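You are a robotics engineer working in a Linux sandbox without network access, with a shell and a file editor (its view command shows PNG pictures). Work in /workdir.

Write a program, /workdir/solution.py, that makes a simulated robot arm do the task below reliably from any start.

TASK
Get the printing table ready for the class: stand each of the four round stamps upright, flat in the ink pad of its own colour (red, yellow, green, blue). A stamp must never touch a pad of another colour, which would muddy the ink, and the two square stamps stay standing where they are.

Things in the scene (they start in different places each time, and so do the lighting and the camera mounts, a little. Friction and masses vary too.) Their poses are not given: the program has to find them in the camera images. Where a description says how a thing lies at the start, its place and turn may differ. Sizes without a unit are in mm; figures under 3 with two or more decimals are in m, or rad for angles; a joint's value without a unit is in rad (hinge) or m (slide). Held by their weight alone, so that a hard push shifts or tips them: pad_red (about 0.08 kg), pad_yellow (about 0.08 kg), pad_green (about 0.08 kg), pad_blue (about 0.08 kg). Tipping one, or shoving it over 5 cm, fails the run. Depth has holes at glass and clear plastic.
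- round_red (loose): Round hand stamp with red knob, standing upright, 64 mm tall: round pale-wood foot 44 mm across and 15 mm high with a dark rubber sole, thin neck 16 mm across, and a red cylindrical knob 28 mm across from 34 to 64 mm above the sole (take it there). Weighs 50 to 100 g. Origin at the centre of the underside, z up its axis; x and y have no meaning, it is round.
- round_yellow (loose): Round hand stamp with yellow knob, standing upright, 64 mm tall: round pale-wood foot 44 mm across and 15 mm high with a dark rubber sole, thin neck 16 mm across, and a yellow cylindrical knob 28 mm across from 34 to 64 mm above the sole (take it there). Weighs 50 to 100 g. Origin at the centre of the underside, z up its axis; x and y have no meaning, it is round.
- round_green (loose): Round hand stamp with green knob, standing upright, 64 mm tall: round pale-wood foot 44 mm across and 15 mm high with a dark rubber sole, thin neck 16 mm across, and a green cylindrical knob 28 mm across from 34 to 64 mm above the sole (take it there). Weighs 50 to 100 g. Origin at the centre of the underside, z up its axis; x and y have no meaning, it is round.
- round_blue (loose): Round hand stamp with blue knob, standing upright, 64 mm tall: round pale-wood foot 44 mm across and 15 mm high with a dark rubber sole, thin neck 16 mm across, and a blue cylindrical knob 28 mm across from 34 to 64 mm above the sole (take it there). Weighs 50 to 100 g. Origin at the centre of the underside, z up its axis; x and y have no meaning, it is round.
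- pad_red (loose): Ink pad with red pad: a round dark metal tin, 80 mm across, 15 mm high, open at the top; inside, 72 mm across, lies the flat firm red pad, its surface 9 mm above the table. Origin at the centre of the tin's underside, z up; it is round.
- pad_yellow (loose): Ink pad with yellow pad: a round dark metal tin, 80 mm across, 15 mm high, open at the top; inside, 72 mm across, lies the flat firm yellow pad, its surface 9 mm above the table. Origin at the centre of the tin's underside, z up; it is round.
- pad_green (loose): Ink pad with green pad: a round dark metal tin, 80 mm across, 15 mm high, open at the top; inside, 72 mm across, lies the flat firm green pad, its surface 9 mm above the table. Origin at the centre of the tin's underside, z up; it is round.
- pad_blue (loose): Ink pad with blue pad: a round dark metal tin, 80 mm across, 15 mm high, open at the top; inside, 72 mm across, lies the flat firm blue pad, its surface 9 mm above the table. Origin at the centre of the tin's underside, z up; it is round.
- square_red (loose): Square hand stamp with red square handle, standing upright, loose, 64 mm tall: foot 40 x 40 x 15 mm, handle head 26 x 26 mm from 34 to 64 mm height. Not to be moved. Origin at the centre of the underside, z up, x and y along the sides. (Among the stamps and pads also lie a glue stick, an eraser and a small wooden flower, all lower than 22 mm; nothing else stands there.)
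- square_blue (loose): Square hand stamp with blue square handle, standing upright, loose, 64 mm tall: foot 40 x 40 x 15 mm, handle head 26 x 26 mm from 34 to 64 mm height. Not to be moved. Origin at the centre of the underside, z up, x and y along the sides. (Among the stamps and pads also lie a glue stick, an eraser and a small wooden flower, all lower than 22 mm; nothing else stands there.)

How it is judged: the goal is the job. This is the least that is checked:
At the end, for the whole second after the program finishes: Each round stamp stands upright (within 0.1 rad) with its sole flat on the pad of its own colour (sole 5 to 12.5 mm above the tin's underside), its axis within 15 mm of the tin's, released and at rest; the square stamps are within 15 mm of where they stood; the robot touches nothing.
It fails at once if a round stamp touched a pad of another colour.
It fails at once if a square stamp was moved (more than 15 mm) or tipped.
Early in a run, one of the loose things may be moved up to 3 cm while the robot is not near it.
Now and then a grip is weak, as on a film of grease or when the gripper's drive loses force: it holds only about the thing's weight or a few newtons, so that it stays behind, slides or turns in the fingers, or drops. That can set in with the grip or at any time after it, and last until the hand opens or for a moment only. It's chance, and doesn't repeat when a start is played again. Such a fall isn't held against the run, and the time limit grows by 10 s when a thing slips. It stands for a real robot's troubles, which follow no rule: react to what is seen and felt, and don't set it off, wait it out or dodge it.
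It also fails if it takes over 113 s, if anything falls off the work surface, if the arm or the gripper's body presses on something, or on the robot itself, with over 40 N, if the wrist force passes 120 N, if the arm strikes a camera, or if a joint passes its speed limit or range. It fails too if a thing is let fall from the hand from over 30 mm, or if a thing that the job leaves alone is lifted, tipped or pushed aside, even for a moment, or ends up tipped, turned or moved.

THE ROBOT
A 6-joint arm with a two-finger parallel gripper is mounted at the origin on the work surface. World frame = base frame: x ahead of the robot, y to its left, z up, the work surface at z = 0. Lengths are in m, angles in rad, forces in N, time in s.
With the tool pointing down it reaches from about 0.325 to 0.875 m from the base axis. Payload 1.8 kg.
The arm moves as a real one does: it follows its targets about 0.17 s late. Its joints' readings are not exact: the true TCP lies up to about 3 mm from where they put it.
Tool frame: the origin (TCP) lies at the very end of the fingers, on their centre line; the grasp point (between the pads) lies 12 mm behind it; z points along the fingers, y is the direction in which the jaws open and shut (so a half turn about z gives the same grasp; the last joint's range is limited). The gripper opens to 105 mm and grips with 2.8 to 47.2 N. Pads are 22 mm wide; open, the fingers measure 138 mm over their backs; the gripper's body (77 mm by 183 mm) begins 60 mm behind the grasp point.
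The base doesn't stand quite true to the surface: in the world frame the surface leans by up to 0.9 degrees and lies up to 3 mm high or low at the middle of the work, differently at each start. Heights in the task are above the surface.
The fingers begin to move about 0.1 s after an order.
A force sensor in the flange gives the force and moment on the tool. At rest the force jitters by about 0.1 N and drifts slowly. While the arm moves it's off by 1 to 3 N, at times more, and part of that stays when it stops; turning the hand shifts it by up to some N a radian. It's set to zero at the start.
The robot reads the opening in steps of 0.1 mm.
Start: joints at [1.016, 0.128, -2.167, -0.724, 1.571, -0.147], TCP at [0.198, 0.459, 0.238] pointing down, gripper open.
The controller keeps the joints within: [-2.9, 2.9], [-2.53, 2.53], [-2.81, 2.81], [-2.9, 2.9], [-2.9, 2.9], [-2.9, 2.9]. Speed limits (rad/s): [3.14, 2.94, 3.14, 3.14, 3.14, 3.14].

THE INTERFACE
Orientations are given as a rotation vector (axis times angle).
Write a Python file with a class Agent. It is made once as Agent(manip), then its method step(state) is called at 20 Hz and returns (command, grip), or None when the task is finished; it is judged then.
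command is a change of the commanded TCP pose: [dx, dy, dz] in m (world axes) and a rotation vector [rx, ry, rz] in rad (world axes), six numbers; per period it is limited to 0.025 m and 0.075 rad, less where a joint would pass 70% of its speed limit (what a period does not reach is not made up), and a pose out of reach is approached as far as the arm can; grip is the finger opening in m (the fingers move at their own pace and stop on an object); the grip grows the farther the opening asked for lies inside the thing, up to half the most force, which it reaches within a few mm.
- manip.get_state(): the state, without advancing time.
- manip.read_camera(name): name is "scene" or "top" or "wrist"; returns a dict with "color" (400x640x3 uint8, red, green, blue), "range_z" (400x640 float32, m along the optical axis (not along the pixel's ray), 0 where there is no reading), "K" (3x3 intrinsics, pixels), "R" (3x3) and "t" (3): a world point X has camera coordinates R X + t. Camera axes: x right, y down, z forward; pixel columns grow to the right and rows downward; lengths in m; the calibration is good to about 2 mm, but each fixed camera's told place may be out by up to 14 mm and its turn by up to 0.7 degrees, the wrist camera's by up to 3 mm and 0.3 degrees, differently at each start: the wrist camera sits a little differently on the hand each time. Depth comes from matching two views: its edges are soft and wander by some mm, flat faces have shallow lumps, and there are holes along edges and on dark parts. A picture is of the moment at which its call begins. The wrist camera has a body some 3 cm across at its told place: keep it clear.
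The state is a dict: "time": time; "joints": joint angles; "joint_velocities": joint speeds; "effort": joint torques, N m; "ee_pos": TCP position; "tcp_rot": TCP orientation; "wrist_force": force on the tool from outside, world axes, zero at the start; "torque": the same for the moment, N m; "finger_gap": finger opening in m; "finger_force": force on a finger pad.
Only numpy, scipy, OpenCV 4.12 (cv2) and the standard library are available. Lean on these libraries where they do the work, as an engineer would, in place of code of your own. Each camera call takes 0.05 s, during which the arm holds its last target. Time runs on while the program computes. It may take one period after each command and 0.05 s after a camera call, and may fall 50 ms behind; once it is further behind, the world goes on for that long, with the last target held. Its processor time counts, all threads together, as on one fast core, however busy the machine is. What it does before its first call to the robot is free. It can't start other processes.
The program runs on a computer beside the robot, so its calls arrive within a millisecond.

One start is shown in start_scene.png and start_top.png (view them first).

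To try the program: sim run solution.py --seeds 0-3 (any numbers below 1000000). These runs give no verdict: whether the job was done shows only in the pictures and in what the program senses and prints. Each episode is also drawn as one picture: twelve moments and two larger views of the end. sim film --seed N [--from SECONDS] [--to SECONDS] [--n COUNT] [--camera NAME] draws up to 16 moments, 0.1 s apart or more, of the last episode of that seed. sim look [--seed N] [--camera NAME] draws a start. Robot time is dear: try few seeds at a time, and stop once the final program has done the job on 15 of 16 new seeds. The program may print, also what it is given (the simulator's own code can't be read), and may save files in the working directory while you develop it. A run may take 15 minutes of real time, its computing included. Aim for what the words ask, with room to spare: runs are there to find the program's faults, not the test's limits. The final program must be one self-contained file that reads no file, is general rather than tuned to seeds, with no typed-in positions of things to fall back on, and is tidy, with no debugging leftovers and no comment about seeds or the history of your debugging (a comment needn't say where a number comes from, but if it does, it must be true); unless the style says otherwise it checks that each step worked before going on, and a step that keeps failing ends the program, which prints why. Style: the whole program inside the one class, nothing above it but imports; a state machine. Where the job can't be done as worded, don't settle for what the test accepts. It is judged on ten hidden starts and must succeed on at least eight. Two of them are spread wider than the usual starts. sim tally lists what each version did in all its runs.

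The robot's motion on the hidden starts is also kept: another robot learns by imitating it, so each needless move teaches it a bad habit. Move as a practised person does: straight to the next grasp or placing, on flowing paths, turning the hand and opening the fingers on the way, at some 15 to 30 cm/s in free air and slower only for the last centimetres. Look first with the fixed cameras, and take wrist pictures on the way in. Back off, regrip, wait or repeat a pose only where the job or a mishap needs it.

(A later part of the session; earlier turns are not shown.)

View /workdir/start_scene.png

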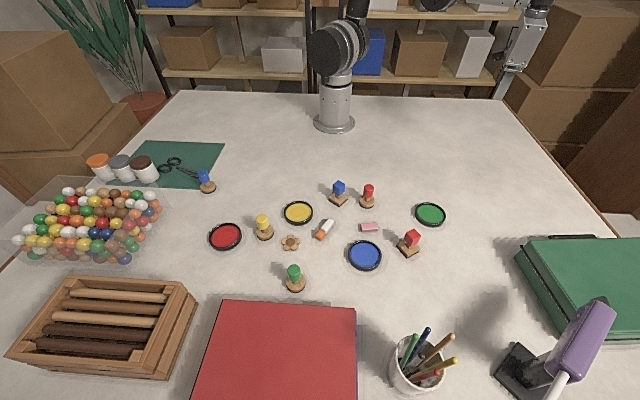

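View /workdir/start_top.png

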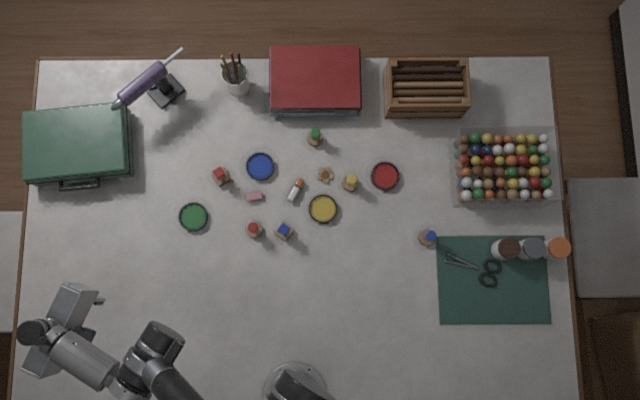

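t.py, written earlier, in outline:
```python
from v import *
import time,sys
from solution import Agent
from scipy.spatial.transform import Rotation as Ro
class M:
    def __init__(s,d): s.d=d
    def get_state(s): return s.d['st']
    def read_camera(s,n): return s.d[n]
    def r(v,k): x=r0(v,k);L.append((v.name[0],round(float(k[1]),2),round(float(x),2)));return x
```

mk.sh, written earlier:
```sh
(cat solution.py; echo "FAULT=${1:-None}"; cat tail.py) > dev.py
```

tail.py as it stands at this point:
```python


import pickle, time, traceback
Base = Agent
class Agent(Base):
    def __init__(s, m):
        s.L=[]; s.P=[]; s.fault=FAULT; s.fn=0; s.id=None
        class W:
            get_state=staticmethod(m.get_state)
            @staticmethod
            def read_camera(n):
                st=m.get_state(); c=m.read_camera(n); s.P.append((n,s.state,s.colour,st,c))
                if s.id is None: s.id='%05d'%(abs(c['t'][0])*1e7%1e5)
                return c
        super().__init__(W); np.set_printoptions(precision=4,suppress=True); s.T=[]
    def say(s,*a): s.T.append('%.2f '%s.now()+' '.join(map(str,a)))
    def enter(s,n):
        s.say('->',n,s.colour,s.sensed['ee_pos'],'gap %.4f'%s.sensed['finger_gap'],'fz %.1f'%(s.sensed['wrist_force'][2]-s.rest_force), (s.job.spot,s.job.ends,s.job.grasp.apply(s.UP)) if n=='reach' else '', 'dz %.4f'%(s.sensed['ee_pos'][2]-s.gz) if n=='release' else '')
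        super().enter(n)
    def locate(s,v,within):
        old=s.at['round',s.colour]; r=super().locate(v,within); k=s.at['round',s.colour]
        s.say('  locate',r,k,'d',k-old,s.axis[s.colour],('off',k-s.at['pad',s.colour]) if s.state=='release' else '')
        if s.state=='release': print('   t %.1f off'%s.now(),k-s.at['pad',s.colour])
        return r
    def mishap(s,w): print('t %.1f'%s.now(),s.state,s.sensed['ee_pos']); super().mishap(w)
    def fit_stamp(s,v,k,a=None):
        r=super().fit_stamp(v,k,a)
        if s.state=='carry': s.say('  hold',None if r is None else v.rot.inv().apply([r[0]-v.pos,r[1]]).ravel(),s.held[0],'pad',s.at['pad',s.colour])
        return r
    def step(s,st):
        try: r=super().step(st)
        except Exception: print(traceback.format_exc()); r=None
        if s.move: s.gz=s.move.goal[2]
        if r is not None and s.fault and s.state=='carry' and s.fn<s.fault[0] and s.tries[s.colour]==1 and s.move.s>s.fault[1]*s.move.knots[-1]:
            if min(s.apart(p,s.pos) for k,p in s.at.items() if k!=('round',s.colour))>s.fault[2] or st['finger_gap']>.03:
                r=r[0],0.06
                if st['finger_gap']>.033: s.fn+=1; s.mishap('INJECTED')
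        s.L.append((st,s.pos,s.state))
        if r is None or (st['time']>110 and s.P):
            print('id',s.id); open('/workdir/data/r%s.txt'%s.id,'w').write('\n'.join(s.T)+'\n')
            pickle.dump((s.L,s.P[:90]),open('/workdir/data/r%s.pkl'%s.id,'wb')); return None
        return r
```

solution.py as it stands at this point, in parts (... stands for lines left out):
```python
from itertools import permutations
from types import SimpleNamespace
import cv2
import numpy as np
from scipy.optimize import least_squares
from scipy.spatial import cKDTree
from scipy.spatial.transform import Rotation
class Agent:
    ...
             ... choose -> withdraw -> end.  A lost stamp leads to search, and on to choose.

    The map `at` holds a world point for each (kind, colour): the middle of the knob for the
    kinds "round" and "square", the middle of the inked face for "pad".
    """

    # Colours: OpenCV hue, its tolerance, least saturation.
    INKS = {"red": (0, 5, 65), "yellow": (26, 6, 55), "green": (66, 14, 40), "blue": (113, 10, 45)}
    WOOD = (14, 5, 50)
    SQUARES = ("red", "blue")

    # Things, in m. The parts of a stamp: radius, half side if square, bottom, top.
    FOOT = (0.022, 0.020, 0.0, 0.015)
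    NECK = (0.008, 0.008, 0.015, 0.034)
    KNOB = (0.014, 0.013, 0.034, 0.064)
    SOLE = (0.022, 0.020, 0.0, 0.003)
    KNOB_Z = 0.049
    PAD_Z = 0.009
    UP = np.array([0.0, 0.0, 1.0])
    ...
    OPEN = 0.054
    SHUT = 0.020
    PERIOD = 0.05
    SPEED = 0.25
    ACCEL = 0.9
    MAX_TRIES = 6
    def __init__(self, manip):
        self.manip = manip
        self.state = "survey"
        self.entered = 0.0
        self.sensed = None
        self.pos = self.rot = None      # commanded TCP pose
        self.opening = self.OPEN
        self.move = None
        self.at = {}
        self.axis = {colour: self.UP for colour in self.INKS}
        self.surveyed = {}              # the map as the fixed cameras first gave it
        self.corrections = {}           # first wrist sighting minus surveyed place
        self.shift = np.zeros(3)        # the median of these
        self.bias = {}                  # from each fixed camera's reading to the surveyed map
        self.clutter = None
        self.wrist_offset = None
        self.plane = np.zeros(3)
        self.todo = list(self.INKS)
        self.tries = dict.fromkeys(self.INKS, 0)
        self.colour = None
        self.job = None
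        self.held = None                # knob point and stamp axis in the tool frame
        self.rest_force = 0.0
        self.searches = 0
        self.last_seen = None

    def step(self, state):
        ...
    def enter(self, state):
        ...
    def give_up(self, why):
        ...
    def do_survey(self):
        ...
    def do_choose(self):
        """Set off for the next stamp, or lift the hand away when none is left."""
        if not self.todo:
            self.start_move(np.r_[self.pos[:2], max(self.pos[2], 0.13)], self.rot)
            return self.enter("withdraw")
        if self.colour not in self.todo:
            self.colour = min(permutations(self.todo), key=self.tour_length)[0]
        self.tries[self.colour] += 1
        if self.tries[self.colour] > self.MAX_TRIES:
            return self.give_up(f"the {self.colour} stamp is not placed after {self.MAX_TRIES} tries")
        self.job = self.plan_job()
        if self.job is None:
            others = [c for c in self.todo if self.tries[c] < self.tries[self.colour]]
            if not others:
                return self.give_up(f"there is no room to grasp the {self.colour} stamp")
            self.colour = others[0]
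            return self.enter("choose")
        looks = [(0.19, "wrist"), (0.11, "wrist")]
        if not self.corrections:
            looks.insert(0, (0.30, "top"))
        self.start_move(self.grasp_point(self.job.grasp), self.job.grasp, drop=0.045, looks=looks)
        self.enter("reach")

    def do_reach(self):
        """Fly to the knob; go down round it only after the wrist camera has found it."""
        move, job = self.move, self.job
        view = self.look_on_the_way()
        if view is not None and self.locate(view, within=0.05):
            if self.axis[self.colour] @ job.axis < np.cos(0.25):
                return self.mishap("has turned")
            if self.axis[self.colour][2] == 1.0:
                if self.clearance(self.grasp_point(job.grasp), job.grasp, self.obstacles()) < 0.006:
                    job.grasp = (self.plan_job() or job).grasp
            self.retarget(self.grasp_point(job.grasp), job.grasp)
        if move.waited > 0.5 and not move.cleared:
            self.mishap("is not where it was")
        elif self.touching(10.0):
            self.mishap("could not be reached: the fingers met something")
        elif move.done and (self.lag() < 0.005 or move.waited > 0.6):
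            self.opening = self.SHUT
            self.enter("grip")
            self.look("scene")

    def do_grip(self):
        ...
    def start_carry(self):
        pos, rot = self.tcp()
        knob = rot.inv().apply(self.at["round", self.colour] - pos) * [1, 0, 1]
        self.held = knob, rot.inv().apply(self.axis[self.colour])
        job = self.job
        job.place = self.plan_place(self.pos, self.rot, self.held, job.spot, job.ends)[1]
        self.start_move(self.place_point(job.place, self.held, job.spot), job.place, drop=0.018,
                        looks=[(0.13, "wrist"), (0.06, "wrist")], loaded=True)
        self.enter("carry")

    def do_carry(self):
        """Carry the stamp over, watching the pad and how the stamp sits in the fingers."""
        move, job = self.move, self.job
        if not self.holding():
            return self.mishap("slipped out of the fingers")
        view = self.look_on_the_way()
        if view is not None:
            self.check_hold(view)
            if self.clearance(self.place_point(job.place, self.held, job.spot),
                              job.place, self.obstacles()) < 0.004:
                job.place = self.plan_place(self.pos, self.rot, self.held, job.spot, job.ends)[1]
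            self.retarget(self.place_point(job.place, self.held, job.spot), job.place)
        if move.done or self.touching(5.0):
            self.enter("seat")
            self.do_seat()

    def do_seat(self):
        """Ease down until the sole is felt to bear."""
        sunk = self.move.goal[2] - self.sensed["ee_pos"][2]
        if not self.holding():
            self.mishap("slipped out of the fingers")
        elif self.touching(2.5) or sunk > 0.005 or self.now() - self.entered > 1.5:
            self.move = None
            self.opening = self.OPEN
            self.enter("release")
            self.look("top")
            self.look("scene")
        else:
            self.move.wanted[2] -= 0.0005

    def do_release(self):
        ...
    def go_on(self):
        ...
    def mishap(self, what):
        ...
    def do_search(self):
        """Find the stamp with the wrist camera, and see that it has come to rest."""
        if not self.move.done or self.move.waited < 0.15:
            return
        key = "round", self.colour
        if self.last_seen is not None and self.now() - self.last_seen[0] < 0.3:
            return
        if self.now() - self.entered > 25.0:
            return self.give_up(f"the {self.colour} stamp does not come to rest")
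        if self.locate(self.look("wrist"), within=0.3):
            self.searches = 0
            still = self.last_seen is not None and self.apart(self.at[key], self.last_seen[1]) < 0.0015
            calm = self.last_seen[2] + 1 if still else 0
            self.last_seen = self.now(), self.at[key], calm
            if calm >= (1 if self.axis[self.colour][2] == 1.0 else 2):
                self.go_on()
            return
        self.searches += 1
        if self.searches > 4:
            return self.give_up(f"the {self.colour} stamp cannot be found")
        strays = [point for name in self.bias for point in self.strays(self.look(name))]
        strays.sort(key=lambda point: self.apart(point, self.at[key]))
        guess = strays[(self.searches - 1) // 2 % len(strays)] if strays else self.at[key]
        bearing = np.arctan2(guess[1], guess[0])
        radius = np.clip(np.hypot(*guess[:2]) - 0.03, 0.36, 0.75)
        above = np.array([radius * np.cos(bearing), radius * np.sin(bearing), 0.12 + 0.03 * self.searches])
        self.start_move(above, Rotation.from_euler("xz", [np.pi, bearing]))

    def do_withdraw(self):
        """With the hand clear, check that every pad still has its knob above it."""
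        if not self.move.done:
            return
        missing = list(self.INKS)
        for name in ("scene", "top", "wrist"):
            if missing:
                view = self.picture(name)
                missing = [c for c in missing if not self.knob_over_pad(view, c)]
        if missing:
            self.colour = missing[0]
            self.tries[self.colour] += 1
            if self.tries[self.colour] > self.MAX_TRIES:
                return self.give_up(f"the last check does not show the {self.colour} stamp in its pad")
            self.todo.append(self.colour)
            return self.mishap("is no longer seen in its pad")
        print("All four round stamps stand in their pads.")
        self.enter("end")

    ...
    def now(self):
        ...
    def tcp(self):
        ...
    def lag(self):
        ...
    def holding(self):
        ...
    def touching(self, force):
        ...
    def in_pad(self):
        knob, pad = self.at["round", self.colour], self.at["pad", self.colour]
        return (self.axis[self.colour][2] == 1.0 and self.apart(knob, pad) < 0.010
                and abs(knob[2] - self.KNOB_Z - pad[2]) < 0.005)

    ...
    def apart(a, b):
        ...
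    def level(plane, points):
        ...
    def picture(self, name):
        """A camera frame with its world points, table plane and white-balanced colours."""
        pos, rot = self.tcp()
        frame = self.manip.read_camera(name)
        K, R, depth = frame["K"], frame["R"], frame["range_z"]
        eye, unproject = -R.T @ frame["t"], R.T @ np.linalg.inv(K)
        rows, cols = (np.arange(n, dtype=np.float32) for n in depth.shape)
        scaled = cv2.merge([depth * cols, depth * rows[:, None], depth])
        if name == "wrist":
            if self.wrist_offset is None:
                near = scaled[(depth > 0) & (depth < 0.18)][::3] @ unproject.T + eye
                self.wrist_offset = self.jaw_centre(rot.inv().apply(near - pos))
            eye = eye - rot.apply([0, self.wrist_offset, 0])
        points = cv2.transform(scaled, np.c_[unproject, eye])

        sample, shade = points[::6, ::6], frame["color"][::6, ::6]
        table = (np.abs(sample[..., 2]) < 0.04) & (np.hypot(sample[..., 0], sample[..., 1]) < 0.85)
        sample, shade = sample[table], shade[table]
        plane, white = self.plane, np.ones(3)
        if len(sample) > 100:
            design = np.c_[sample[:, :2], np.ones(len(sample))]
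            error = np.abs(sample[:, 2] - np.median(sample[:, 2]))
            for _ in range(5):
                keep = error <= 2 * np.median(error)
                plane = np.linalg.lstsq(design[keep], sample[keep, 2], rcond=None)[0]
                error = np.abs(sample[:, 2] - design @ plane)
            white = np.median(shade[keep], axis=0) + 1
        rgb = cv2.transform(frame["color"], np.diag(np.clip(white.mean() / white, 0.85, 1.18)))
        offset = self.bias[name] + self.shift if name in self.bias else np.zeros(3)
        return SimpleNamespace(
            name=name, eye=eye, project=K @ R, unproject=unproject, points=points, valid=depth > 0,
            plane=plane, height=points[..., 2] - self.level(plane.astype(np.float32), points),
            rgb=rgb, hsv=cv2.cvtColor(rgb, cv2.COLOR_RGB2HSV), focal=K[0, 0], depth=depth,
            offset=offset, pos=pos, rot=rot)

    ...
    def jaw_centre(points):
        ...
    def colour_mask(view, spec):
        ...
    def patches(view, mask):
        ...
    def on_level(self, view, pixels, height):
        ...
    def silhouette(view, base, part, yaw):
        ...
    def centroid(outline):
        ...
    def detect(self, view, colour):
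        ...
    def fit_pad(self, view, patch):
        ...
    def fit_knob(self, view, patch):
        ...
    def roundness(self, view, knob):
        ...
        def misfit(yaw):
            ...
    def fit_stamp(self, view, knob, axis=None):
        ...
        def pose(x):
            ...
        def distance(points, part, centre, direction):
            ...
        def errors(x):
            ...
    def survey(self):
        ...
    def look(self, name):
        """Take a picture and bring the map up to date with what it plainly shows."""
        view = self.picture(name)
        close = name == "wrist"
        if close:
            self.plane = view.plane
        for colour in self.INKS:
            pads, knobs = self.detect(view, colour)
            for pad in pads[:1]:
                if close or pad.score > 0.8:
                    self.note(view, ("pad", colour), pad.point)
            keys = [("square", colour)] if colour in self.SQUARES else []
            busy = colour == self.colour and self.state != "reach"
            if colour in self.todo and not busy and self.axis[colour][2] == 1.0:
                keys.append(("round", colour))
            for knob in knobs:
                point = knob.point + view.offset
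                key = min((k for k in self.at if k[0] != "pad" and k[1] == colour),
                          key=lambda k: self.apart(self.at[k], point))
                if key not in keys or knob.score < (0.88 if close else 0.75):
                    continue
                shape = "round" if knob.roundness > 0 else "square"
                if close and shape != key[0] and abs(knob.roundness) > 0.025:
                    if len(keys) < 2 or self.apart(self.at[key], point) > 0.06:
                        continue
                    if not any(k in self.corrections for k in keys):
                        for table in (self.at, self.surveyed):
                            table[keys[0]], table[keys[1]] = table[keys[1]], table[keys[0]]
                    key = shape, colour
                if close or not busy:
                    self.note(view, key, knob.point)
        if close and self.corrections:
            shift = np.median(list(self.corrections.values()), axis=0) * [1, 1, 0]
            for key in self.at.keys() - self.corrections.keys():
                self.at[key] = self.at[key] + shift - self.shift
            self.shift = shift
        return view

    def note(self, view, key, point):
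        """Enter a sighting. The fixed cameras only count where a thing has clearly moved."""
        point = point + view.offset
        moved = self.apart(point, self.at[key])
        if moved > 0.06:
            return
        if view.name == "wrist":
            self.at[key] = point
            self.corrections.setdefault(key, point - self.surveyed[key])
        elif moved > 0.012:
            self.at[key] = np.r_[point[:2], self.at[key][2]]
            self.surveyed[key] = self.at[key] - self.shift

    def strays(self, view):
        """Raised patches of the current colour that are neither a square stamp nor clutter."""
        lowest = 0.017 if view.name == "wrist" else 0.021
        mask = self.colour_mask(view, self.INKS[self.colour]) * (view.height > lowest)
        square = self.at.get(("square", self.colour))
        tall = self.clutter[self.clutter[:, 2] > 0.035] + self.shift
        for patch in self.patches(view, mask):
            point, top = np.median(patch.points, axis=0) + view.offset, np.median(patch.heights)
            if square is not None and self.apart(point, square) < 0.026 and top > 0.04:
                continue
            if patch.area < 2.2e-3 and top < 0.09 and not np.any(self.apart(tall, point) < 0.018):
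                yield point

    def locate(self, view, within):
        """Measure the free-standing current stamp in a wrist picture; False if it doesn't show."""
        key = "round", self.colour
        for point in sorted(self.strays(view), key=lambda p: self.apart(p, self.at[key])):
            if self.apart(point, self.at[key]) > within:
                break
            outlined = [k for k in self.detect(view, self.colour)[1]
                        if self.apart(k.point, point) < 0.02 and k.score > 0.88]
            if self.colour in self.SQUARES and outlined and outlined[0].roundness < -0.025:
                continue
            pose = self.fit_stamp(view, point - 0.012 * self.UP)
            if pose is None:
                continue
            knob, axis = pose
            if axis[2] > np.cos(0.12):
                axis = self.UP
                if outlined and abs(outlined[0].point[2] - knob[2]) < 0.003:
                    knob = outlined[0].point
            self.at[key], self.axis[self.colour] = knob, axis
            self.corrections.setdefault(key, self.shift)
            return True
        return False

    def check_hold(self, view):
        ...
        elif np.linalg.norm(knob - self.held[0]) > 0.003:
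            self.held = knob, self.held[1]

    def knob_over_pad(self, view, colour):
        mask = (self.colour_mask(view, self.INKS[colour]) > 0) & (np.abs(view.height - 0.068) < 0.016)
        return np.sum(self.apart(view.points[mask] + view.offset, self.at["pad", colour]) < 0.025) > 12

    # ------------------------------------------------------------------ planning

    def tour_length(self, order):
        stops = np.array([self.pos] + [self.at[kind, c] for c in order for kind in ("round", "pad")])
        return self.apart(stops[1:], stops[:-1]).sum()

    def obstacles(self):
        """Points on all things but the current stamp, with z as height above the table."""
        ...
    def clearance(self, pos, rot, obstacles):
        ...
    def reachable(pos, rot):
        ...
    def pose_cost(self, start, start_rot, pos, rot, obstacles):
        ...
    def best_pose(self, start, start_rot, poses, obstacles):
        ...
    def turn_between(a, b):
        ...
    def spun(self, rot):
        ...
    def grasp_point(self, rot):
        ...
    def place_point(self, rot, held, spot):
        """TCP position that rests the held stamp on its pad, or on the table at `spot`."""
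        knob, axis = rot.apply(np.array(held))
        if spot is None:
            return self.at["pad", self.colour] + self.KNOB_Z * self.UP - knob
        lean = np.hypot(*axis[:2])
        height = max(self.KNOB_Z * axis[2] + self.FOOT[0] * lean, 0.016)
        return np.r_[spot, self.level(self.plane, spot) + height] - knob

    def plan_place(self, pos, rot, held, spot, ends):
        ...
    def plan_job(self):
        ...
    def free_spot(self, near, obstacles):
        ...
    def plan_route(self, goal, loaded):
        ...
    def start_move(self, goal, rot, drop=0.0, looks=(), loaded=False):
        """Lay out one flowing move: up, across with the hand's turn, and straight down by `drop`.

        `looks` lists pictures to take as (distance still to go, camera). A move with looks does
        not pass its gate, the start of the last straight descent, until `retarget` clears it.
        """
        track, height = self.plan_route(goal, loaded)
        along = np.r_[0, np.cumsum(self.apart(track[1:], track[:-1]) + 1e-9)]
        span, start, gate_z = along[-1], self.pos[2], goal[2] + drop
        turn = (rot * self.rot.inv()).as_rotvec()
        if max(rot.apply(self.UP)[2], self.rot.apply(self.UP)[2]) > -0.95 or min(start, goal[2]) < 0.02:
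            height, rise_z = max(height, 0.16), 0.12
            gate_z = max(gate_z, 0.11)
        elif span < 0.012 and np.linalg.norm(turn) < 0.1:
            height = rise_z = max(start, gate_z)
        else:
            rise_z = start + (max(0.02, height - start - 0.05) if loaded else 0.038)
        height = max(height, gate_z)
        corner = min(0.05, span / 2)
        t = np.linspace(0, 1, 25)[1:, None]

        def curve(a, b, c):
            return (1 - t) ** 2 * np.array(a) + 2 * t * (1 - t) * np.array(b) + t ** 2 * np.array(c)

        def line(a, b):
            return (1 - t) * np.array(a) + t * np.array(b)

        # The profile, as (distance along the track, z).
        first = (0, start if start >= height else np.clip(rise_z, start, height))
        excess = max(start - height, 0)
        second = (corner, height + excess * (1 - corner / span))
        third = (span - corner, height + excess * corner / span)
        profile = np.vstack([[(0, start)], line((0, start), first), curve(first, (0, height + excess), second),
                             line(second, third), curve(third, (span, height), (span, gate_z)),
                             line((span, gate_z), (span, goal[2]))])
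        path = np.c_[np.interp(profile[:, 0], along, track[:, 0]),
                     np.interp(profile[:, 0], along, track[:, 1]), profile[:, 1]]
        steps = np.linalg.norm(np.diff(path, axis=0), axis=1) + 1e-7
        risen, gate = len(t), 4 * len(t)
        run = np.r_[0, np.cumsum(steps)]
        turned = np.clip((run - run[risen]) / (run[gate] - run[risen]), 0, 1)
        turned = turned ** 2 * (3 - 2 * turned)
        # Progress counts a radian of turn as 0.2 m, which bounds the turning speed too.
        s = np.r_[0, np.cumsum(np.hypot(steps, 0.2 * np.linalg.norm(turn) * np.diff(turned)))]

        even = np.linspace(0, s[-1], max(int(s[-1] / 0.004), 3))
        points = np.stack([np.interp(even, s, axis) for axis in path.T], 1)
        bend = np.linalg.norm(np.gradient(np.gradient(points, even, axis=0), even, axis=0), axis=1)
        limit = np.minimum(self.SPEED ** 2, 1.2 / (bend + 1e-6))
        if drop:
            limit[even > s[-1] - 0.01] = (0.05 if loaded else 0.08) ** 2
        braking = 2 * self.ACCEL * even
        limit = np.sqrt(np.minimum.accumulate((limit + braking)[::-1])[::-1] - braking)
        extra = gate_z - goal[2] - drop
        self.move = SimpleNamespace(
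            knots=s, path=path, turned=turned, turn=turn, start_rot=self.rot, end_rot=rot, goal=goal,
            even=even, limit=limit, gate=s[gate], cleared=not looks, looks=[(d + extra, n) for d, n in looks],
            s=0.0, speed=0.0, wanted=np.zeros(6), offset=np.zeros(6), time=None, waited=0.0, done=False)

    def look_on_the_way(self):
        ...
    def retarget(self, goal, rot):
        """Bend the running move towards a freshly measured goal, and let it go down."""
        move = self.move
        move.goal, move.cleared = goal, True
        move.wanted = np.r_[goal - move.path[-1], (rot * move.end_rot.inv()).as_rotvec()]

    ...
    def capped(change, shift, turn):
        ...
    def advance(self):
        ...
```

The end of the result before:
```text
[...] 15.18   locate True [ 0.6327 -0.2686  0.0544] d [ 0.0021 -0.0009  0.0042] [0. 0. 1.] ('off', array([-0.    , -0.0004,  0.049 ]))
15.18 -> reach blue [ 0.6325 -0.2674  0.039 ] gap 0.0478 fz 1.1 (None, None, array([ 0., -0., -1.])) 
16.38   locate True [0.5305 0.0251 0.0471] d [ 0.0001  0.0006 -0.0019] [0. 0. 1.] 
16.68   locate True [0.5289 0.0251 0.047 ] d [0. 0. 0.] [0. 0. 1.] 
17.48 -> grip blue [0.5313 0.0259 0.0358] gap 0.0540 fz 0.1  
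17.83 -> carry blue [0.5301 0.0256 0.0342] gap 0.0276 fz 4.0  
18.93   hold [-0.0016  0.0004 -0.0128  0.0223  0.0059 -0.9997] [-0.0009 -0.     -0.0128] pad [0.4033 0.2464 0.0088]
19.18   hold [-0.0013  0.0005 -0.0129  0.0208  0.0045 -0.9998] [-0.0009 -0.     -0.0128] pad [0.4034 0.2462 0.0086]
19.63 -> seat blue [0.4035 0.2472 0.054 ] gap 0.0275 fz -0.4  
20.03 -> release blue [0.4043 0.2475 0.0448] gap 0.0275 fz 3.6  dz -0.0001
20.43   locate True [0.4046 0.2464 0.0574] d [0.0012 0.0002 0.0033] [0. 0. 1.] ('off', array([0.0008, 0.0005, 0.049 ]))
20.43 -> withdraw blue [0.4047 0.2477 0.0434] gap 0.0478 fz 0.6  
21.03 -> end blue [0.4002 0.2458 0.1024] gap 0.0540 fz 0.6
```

```bash
cd /workdir; cat > t2.py <<'E'
from t import *
L,P=pickle.load(open('data/r55653.pkl','rb'))
m=M(dict(top=P[0][4],scene=P[1][4],st=L[0][0]));a=Agent(m);a.step(L[0][0])
T=np.array([s['time'] for s,_,_ in L]);X=np.array([s['ee_pos'] for s,_,_ in L]);V=np.gradient(X,T,axis=0)
obs={};ims=[]
for n,state,col,st,c in P:
    if n!='wrist':continue
    m.d.update(st=st,wrist=c);v=a.picture(n);vel=np.array([np.interp(st['time'],T,x) for x in V.T])
    ims.append(cv2.putText(cv2.resize(c['color'][...,::-1],(400,250)),'%.2f %s %s'%(st['time'],state,col),(5,20),0,.6,(0,0,0),2))
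    for k in a.INKS:
        p,kn=a.detect(v,k)
        for x in p[:1]: obs.setdefault('pad'+k,[]).append(np.r_[st['time'],x.point,vel,x.score,st['joint_velocities'][[0,5]]])
        for x in kn:
            if x.roundness<-.05 and x.score>.9: obs.setdefault('sq'+k,[]).append(np.r_[st['time'],x.point,vel,x.score,st['joint_velocities'][[0,5]]])
for k,o in obs.items(): print(k);print(np.array(o))
cv2.imwrite('a.png',grid(ims,5))
print(np.round(np.linalg.norm(V,axis=1)[:170],2))
a.pos=np.array([.6825,-.004,.13]);a.start_move(np.array([.54,-.05,.15]),Ro.from_euler('xz',[np.pi,-.1]));print(a.move.knots[-1],a.move.limit,a.move.path[:,2].max())
E
python3 t2.py; ulimit -f; ls -la data/r*
```

View /workdir/a.png

View /workdir/pics/film_11_0.png

```text
padblue
[[ 1.7333  0.4041  0.2463  0.0086  0.2366 -0.1403 -0.1057  1.     -0.4111 -0.3904]
 [18.8833  0.4033  0.2464  0.0088 -0.1264  0.2097  0.0011  1.      0.4534  0.4484]
 [19.1333  0.4034  0.2462  0.0086 -0.1965  0.183  -0.0032  1.      0.4811  0.4711]
 [20.3833  0.4038  0.2459  0.0085 -0.0029 -0.001  -0.0057  0.7083  0.0013  0.0005]]
sqred
[[ 4.5833  0.5971  0.1142  0.046  -0.0764 -0.2394 -0.0019  0.9694 -0.3754 -0.3693]
 [18.8833  0.6003  0.1129  0.0452 -0.1264  0.2097  0.0011  0.959   0.4534  0.4484]]
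padgreen
[[ 6.1333  0.636  -0.0253  0.0053 -0.0015 -0.0001 -0.0054  0.7917  0.0029 -0.0001]
 [ 7.2833  0.6359 -0.0309  0.0052 -0.1074 -0.22    0.0009  0.5417 -0.4207 -0.4175]
 [16.3333  0.636  -0.0285  0.0052 -0.0798  0.2338  0.0008  0.7083  0.3302  0.3329]
 [16.6333  0.635  -0.0273  0.005  -0.0885  0.258  -0.0088  1.      0.4168  0.4051]
 [18.8833  0.6365 -0.0273  0.0047 -0.1264  0.2097  0.0011  0.5833  0.4534  0.4484]]
padyellow
[[ 7.2833  0.6303 -0.2685  0.005  -0.1074 -0.22    0.0009  0.625  -0.4207 -0.4175]
 [ 7.5833  0.6304 -0.2678  0.005  -0.116  -0.2398  0.0004  1.     -0.4683 -0.4554]
 [ 9.1333  0.631  -0.2676  0.0052 -0.0615  0.0453  0.1833  1.     -0.0005  0.0016]
 [ 9.4333  0.6314 -0.2675  0.005  -0.1782  0.1875  0.002   1.      0.0976  0.0966]
 [11.4833  0.6313 -0.2673  0.0049 -0.001  -0.2203  0.0577  0.5833 -0.3901 -0.3815]
 [13.5833  0.6309 -0.2675  0.0052  0.2377  0.047  -0.0056  1.      0.3148  0.3104]
 [13.8333  0.6306 -0.2677  0.0053  0.2678  0.0394  0.0063  1.      0.2976  0.2914]
 [15.1333  0.6327 -0.2683  0.0055 -0.0013  0.0015 -0.007   0.8333 -0.0003  0.0021]]
padred
[[ 7.5833  0.4238 -0.1938  0.0087 -0.116  -0.2398  0.0004  0.9167 -0.4683 -0.4554]
 [ 9.1333  0.4244 -0.1941  0.0089 -0.0615  0.0453  0.1833  1.     -0.0005  0.0016]
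 [ 9.4333  0.4241 -0.1942  0.0086 -0.1782  0.1875  0.002   1.      0.0976  0.0966]
 [10.7333  0.4257 -0.1942  0.0086 -0.0022  0.0023 -0.0061  0.8333  0.0007  0.0019]
 [11.0833  0.4257 -0.1943  0.0086 -0.0046  0.003   0.1308  0.8333  0.0009 -0.0004]
 [11.4833  0.4249 -0.1947  0.0085 -0.001  -0.2203  0.0577  1.     -0.3901 -0.3815]
 [13.5833  0.4255 -0.1939  0.0088  0.2377  0.047  -0.0056  0.875   0.3148  0.3104]
 [13.8333  0.4261 -0.195   0.0089  0.2678  0.0394  0.0063  0.7083  0.2976  0.2914]]
[0.   0.   0.   0.01 0.06 0.11 0.15 0.19 0.22 0.24 0.24 0.25 0.25 0.25 0.25 0.25 0.22 0.22 0.25 0.27 0.27 0.26 0.26 0.25 0.22 0.23 0.27 0.31 0.31 0.29 0.23 0.22 0.23
 0.24 0.25 0.25 0.24 0.22 0.18 0.14 0.1  0.07 0.04 0.01 0.01 0.01 0.01 0.   0.   0.   0.   0.   0.02 0.06 0.12 0.18 0.21 0.22 0.22 0.22 0.23 0.24 0.25 0.25 0.25 0.25
 0.25 0.25 0.25 0.25 0.25 0.25 0.25 0.25 0.25 0.25 0.25 0.25 0.25 0.22 0.22 0.24 0.25 0.25 0.21 0.19 0.18 0.16 0.14 0.14 0.13 0.12 0.09 0.07 0.05 0.03 0.01 0.01 0.01
 0.01 0.01 0.01 0.01 0.01 0.01 0.01 0.01 0.   0.01 0.01 0.01 0.01 0.   0.   0.01 0.03 0.07 0.14 0.2  0.23 0.23 0.22 0.2  0.21 0.22 0.23 0.24 0.25 0.25 0.25 0.25 0.25
 0.25 0.24 0.21 0.22 0.25 0.27 0.27 0.22 0.22 0.23 0.21 0.2  0.2  0.21 0.22 0.21 0.18 0.15 0.11 0.08 0.05 0.01 0.01 0.   0.   0.   0.   0.   0.   0.   0.02 0.06 0.13
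 0.18 0.2  0.2  0.18 0.2 ]
0.32228340913072073 [0.2052 0.1864 0.1655 0.1416 0.1128 0.0863 0.1313 0.25   0.25   0.25   0.25   0.25   0.25   0.25   0.25   0.25   0.25   0.25   0.25   0.25   0.25   0.25   0.25   0.25
 0.25   0.25   0.25   0.25   0.25   0.25   0.25   0.25   0.25   0.25   0.25   0.25   0.25   0.25   0.25   0.25   0.25   0.25   0.25   0.25   0.25   0.25   0.25   0.25
 0.25   0.25   0.25   0.25   0.25   0.25   0.25   0.25   0.25   0.25   0.25   0.25   0.25   0.25   0.25   0.25   0.25   0.25   0.25   0.25   0.25   0.25   0.25   0.25
 0.25   0.25   0.25   0.25   0.25   0.25   0.25   0.25  ] 0.15000000000000005
unlimited
-rw-r--r-- 1 agent agent 67108864 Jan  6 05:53 data/r42742.pkl
-rw-r--r-- 1 agent agent     4198 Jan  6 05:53 data/r42742.txt
-rw-r--r-- 1 agent agent 64759397 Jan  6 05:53 data/r55653.pkl
-rw-r--r-- 1 agent agent     3667 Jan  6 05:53 data/r55653.txt
```

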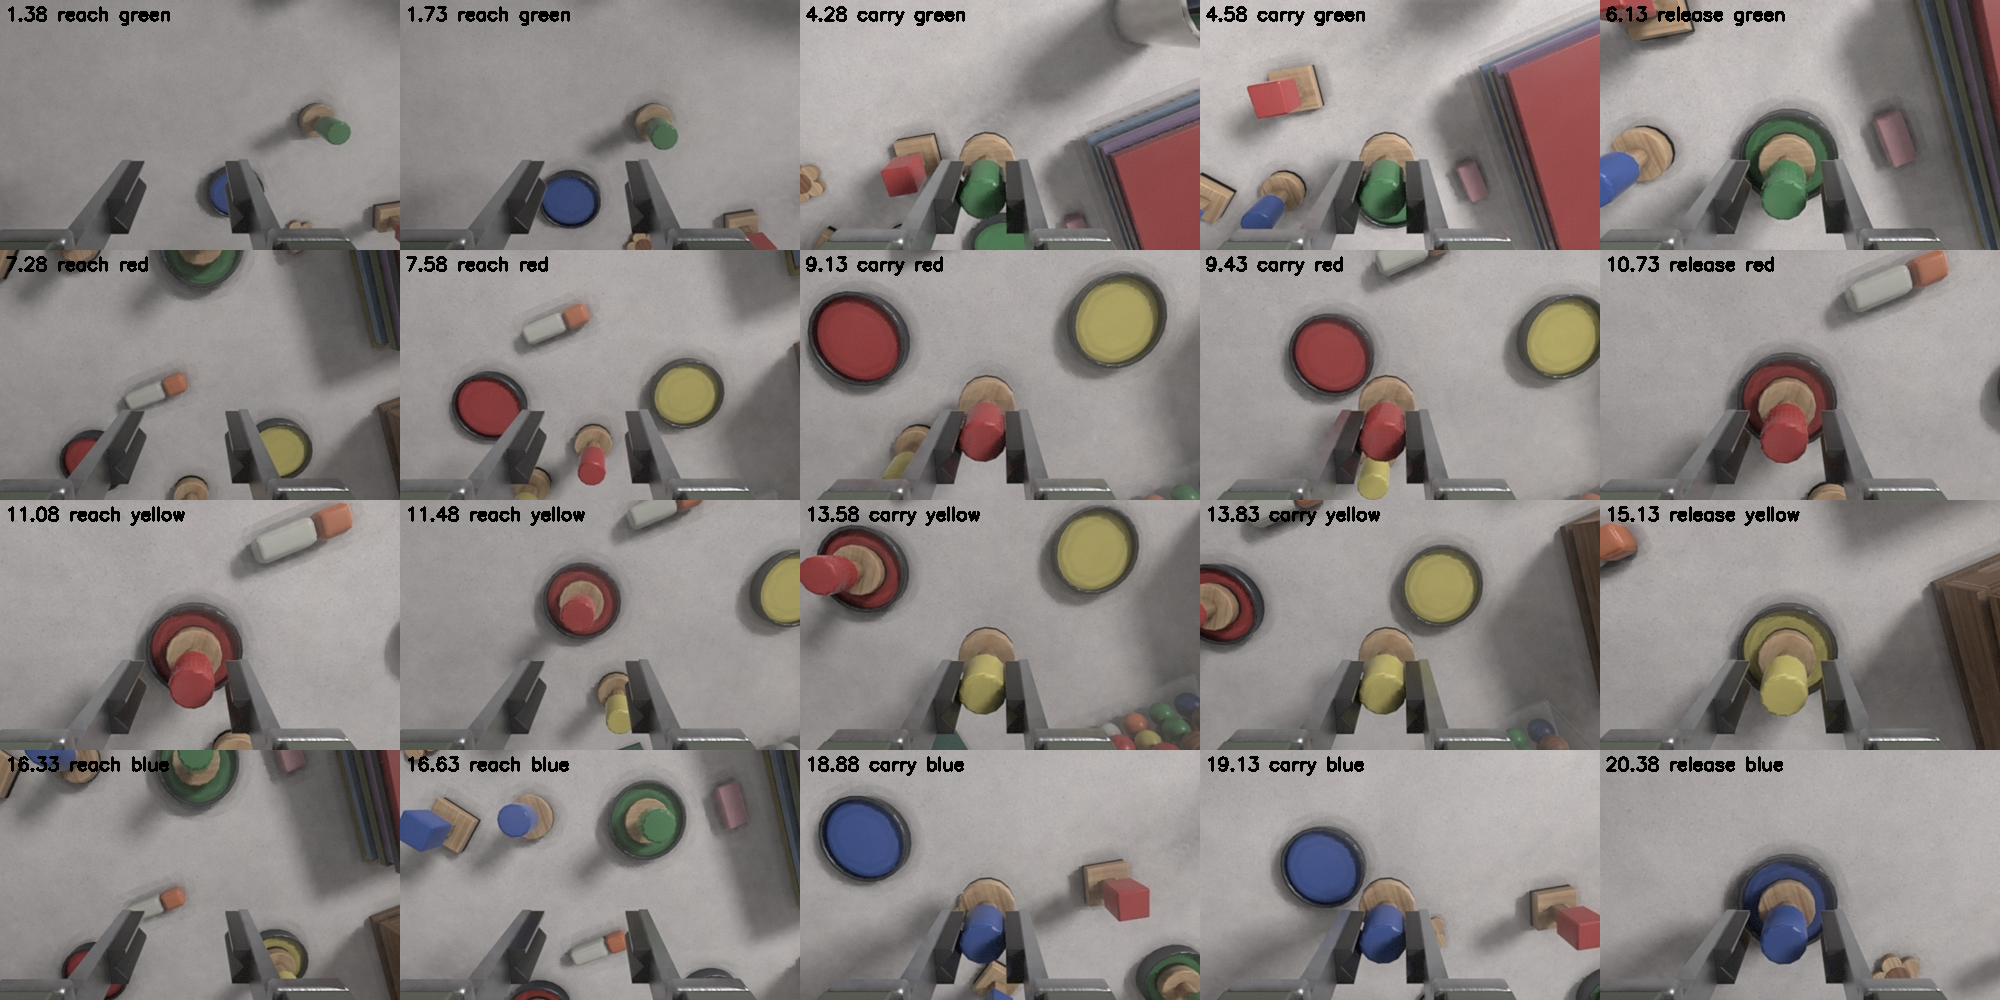

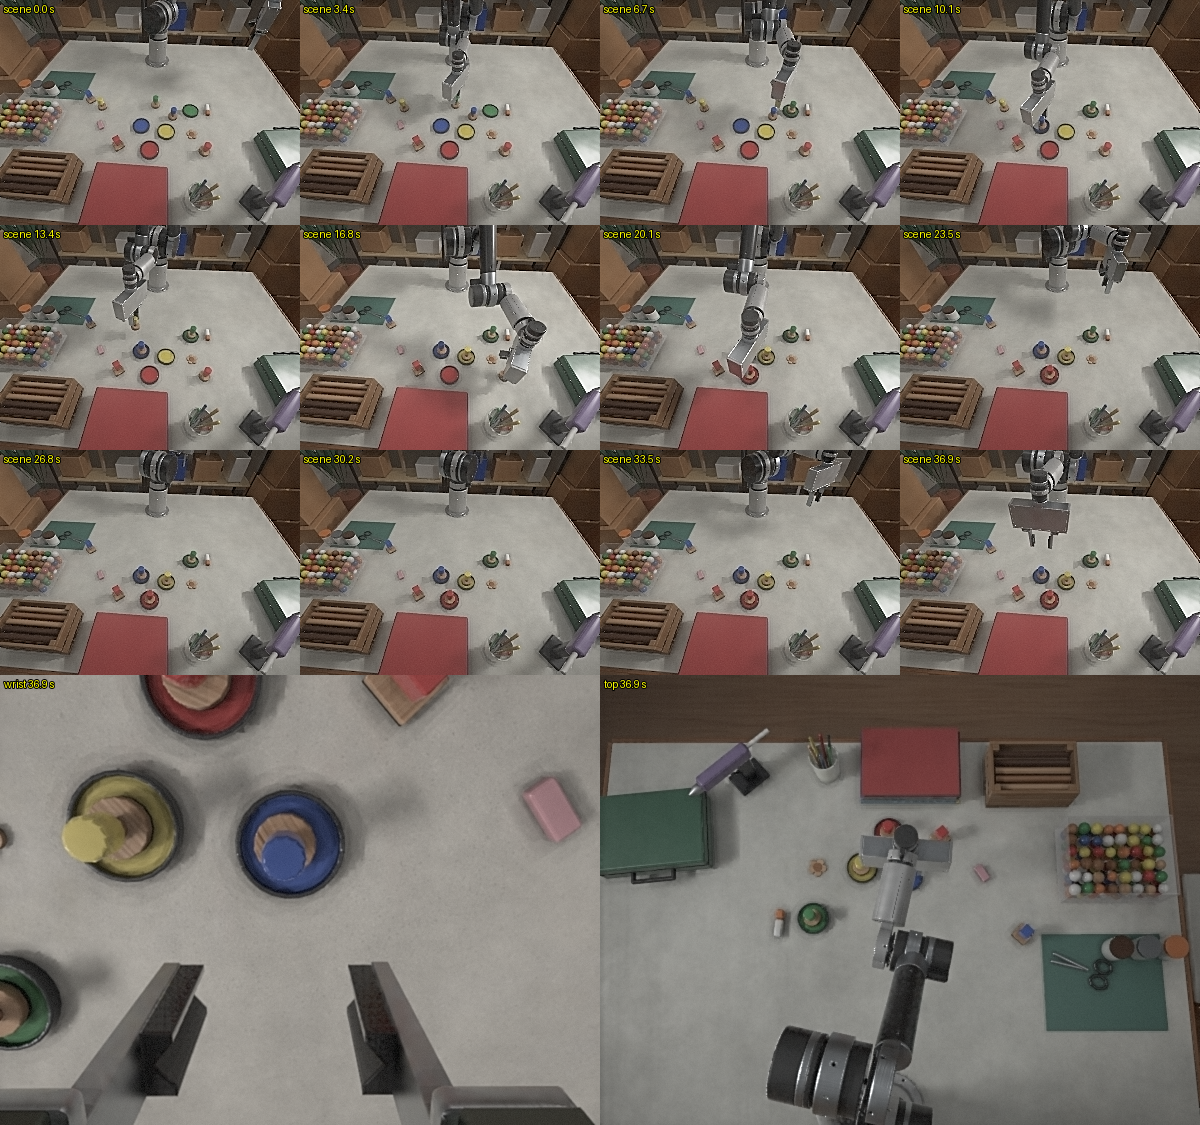

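```bash
cd /workdir; cat > ed.py <<'E'
def edit(*pairs,f='solution.py'):
    s=open(f).read()
    for a,b in pairs:
        assert s.count(a)==1,(s.count(a),a)
        s=s.replace(a,b)
    open(f,'w').write(s)
E
python3 - <<'E'
from ed import edit
edit(('"green": (66, 14, 40)','"green": (66, 16, 34)'),
('[(0.19, "wrist"), (0.11, "wrist")]','[(0.14, "wrist"), (0.07, "wrist")]'),
('[(0.13, "wrist"), (0.06, "wrist")]','[(0.12, "wrist"), (0.03, "wrist")]'),
('''            self.retarget(self.grasp_point(job.grasp), job.grasp)
''','''            self.retarget(self.grasp_point(job.grasp), job.grasp)
            move.cleared = True
'''),
('''            self.retarget(self.place_point(job.place, self.held, job.spot), job.place)
''','''            self.retarget(self.place_point(job.place, self.held, job.spot), job.place)
            move.cleared |= job.spot is not None or ("pad", self.colour) in view.seen or move.waited > 0.25
'''),
('''        move.goal, move.cleared = goal, True
''','''        move.goal = goal
'''),
('goal, and let it go down."""','goal."""'),
('until `retarget` clears it.','until it is `cleared`.'),
('offset=offset, pos=pos, rot=rot)','offset=offset, pos=pos, rot=rot, seen=set())'),
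('''            self.at[key] = point
''','''            view.seen.add(key)
            self.at[key] = point
'''),
('if close or pad.score > 0.8:','if pad.score > 0.85 or (close and colour == self.colour and self.state == "carry"):'),
('''            return self.at["pad", self.colour] + self.KNOB_Z * self.UP - knob
        lean = np.hypot(*axis[:2])
        height = max(self.KNOB_Z * axis[2] + self.FOOT[0] * lean, 0.016)
''','''            spot, height = self.at["pad", self.colour][:2], self.PAD_Z + self.KNOB_Z
        else:
            height = max(self.KNOB_Z * axis[2] + self.FOOT[0] * np.hypot(*axis[:2]), 0.016)
'''),
('abs(knob[2] - self.KNOB_Z - pad[2]) < 0.005)','abs(knob[2] - self.level(self.plane, knob) - self.KNOB_Z - self.PAD_Z) < 0.003)'),
('''            self.move = None
            self.opening = self.OPEN
''','''            self.move.wanted[2] += 0.0015      # take the push off
            self.opening = self.OPEN
'''),
('''                if outlined and abs(outlined[0].point[2] - knob[2]) < 0.003:
                    knob = outlined[0].point
''','''                if outlined and outlined[0].score > 0.94 and abs(outlined[0].point[2] - knob[2]) < 0.003:
                    knob = (knob + outlined[0].point) / 2
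'''),
('''            if square is not None and self.apart''','''            if not (0.22 < np.hypot(*point[:2]) < 0.9 and point[0] > 0.1):
                continue
            if square is not None and self.apart'''),
('"""Raised patches of the current colour that are','"""Raised patches of the current colour, in reach, that are'),
('''        guess = strays[(self.searches - 1) // 2 % len(strays)] if strays else self.at[key]
''','''        strays = [point for point in strays if self.apart(point, self.at[key]) < 0.15 * self.searches]
        guess = strays[self.searches // 2 % len(strays)] if strays and self.searches != 2 else self.at[key]
'''),
('''        """With the hand clear, check that every pad still has its knob above it."""
        if not self.move.done:
            return
        missing = list(self.INKS)
        for name in ("scene", "top", "wrist"):
            if missing:
                view = self.picture(name)
                missing = [c for c in missing if not self.knob_over_pad(view, c)]
''','''        """With the hand clear, check that no pad in view has lost its stamp since it was placed."""
        if not self.move.done:
            return
        views = [self.picture(name) for name in self.bias]
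        missing = [c for c in self.INKS if not any(self.knob_over_pad(view, c) for view in views)
                   and not all(self.arm_hides(view, c) for view in views)]
'''),
('''    # ------------------------------------------------------------------ planning
''','''    def arm_hides(self, view, colour):
        """Whether the arm is between a fixed camera and the place of a stamp in its pad."""
        base = self.at["pad", colour] - view.offset
        x, y, w, h = cv2.boundingRect(self.silhouette(view, base, (0.03, *self.KNOB[1:]), None))
        box = np.s_[max(y, 0):y + h, max(x, 0):x + w]
        return np.sum((view.height[box] > 0.095) & view.valid[box]) > 5

    # ------------------------------------------------------------------ planning
'''))
edit(("pickle.dump((s.L,s.P[:90])","pickle.dump((s.L,[(*p[:4],dict(p[4],color=cv2.imencode('.png',p[4]['color'])[1],range_z=cv2.imencode('.png',np.uint16(np.minimum(p[4]['range_z'],6)*1e4))[1])) for p in s.P[:70]])"),f='tail.py')
E
cat >> v.py <<'E'
def load(i):
    L,P=pickle.load(open('data/r%s.pkl'%i,'rb'))
    for p in P: p[4]['color']=cv2.imdecode(p[4]['color'],-1);p[4]['range_z']=np.float32(cv2.imdecode(p[4]['range_z'],-1)*1e-4)
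    return L,P
E
rm data/r*; sh mk.sh; sim run dev.py --seeds 2-7
```

```text
seed 2: ran (21.18 s, 0.53 s of it while the program computed)
  peaks (forces smoothed over 0.04 s; joint_speed as a share of its limit): {'wrist_N': 17.6, 'joint_speed': 0.38}
  printed:
       t 4.7 off [0.0023 0.0014 0.049 ]
    The yellow stamp stands in its pad.
       t 9.0 off [0.0016 0.0003 0.0489]
    The blue stamp stands in its pad.
       t 14.4 off [ 0.0029 -0.0015  0.0489]
    The red stamp stands in its pad.
       t 18.8 off [ 0.0015 -0.0011  0.0488]
    The green stamp stands in its pad.
    All four round stamps stand in their pads.
    id 39078
seed 3: ran (21.33 s, 0.48 s of it while the program computed)
  peaks (forces smoothed over 0.04 s; joint_speed as a share of its limit): {'wrist_N': 19.26, 'joint_speed': 0.33}
  printed:
       t 5.8 off [0.002  0.0007 0.0491]
    The green stamp stands in its pad.
       t 9.9 off [0.0023 0.0014 0.0489]
    The blue stamp stands in its pad.
       t 14.7 off [0.0019 0.0009 0.0489]
    The red stamp stands in its pad.
       t 18.9 off [ 0.0021 -0.0006  0.0489]
    The yellow stamp stands in its pad.
    All four round stamps stand in their pads.
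    id 33102
seed 4: ran (22.35 s, 0.55 s of it while the program computed)
  peaks (forces smoothed over 0.04 s; joint_speed as a share of its limit): {'wrist_N': 17.2, 'joint_speed': 0.31}
  printed:
       t 6.3 off [0.0014 0.0012 0.049 ]
    The red stamp stands in its pad.
       t 10.8 off [-0.0004  0.0015  0.049 ]
    The green stamp stands in its pad.
       t 15.7 off [0.002  0.0007 0.049 ]
    The blue stamp stands in its pad.
       t 19.9 off [ 0.0022 -0.0004  0.0491]
    The yellow stamp stands in its pad.
    All four round stamps stand in their pads.
    id 66137
seed 5: ran (21.73 s, 0.58 s of it while the program computed)
  peaks (forces smoothed over 0.04 s; joint_speed as a share of its limit): {'wrist_N': 15.93, 'joint_speed': 0.35}
  printed:
       t 5.9 off [0.0024 0.0006 0.0491]
    The green stamp stands in its pad.
       t 10.4 off [0.0022 0.0015 0.0491]
    The yellow stamp stands in its pad.
       t 15.2 off [0.001  0.0007 0.0491]
    The blue stamp stands in its pad.
       t 19.3 off [ 0.0016 -0.0011  0.0491]
    The red stamp stands in its pad.
    All four round stamps stand in their pads.
    id 74260
seed 6: ran (23.37 s, 0.57 s of it while the program computed)
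  peaks (forces smoothed over 0.04 s; joint_speed as a share of its limit): {'wrist_N': 17.56, 'joint_speed': 0.32}
  printed:
       t 5.7 off [0.0019 0.0013 0.0486]
    The yellow stamp stands in its pad.
       t 10.1 off [0.0025 0.0006 0.0484]
    The blue stamp stands in its pad.
       t 15.9 off [ 0.0004 -0.0004  0.0487]
    The green stamp stands in its pad.
       t 20.9 off [ 0.002  -0.0002  0.0487]
    The red stamp stands in its pad.
    All four round stamps stand in their pads.
    id 39876
seed 7: ran (24.67 s, 0.52 s of it while the program computed)
  peaks (forces smoothed over 0.04 s; joint_speed as a share of its limit): {'wrist_N': 18.41, 'joint_speed': 0.33}
  printed:
       t 6.1 off [0.0022 0.0007 0.0488]
    The blue stamp stands in its pad.
       t 10.8 off [0.0024 0.0006 0.0487]
    The red stamp stands in its pad.
       t 16.2 off [0.0022 0.0003 0.0487]
    The green stamp stands in its pad.
       t 22.3 off [0.0026 0.0017 0.0487]
    The yellow stamp stands in its pad.
    All four round stamps stand in their pads.
    id 86557
seed 2 drawn, picture: /workdir/pics/film_17_2.png
seed 3 drawn, picture: /workdir/pics/film_17_3.png
seed 4 drawn, picture: /workdir/pics/film_17_4.png
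seed 5 drawn, picture: /workdir/pics/film_17_5.png
seed 6 drawn, picture: /workdir/pics/film_17_6.png
seed 7 drawn, picture: /workdir/pics/film_17_7.png
6 run
```

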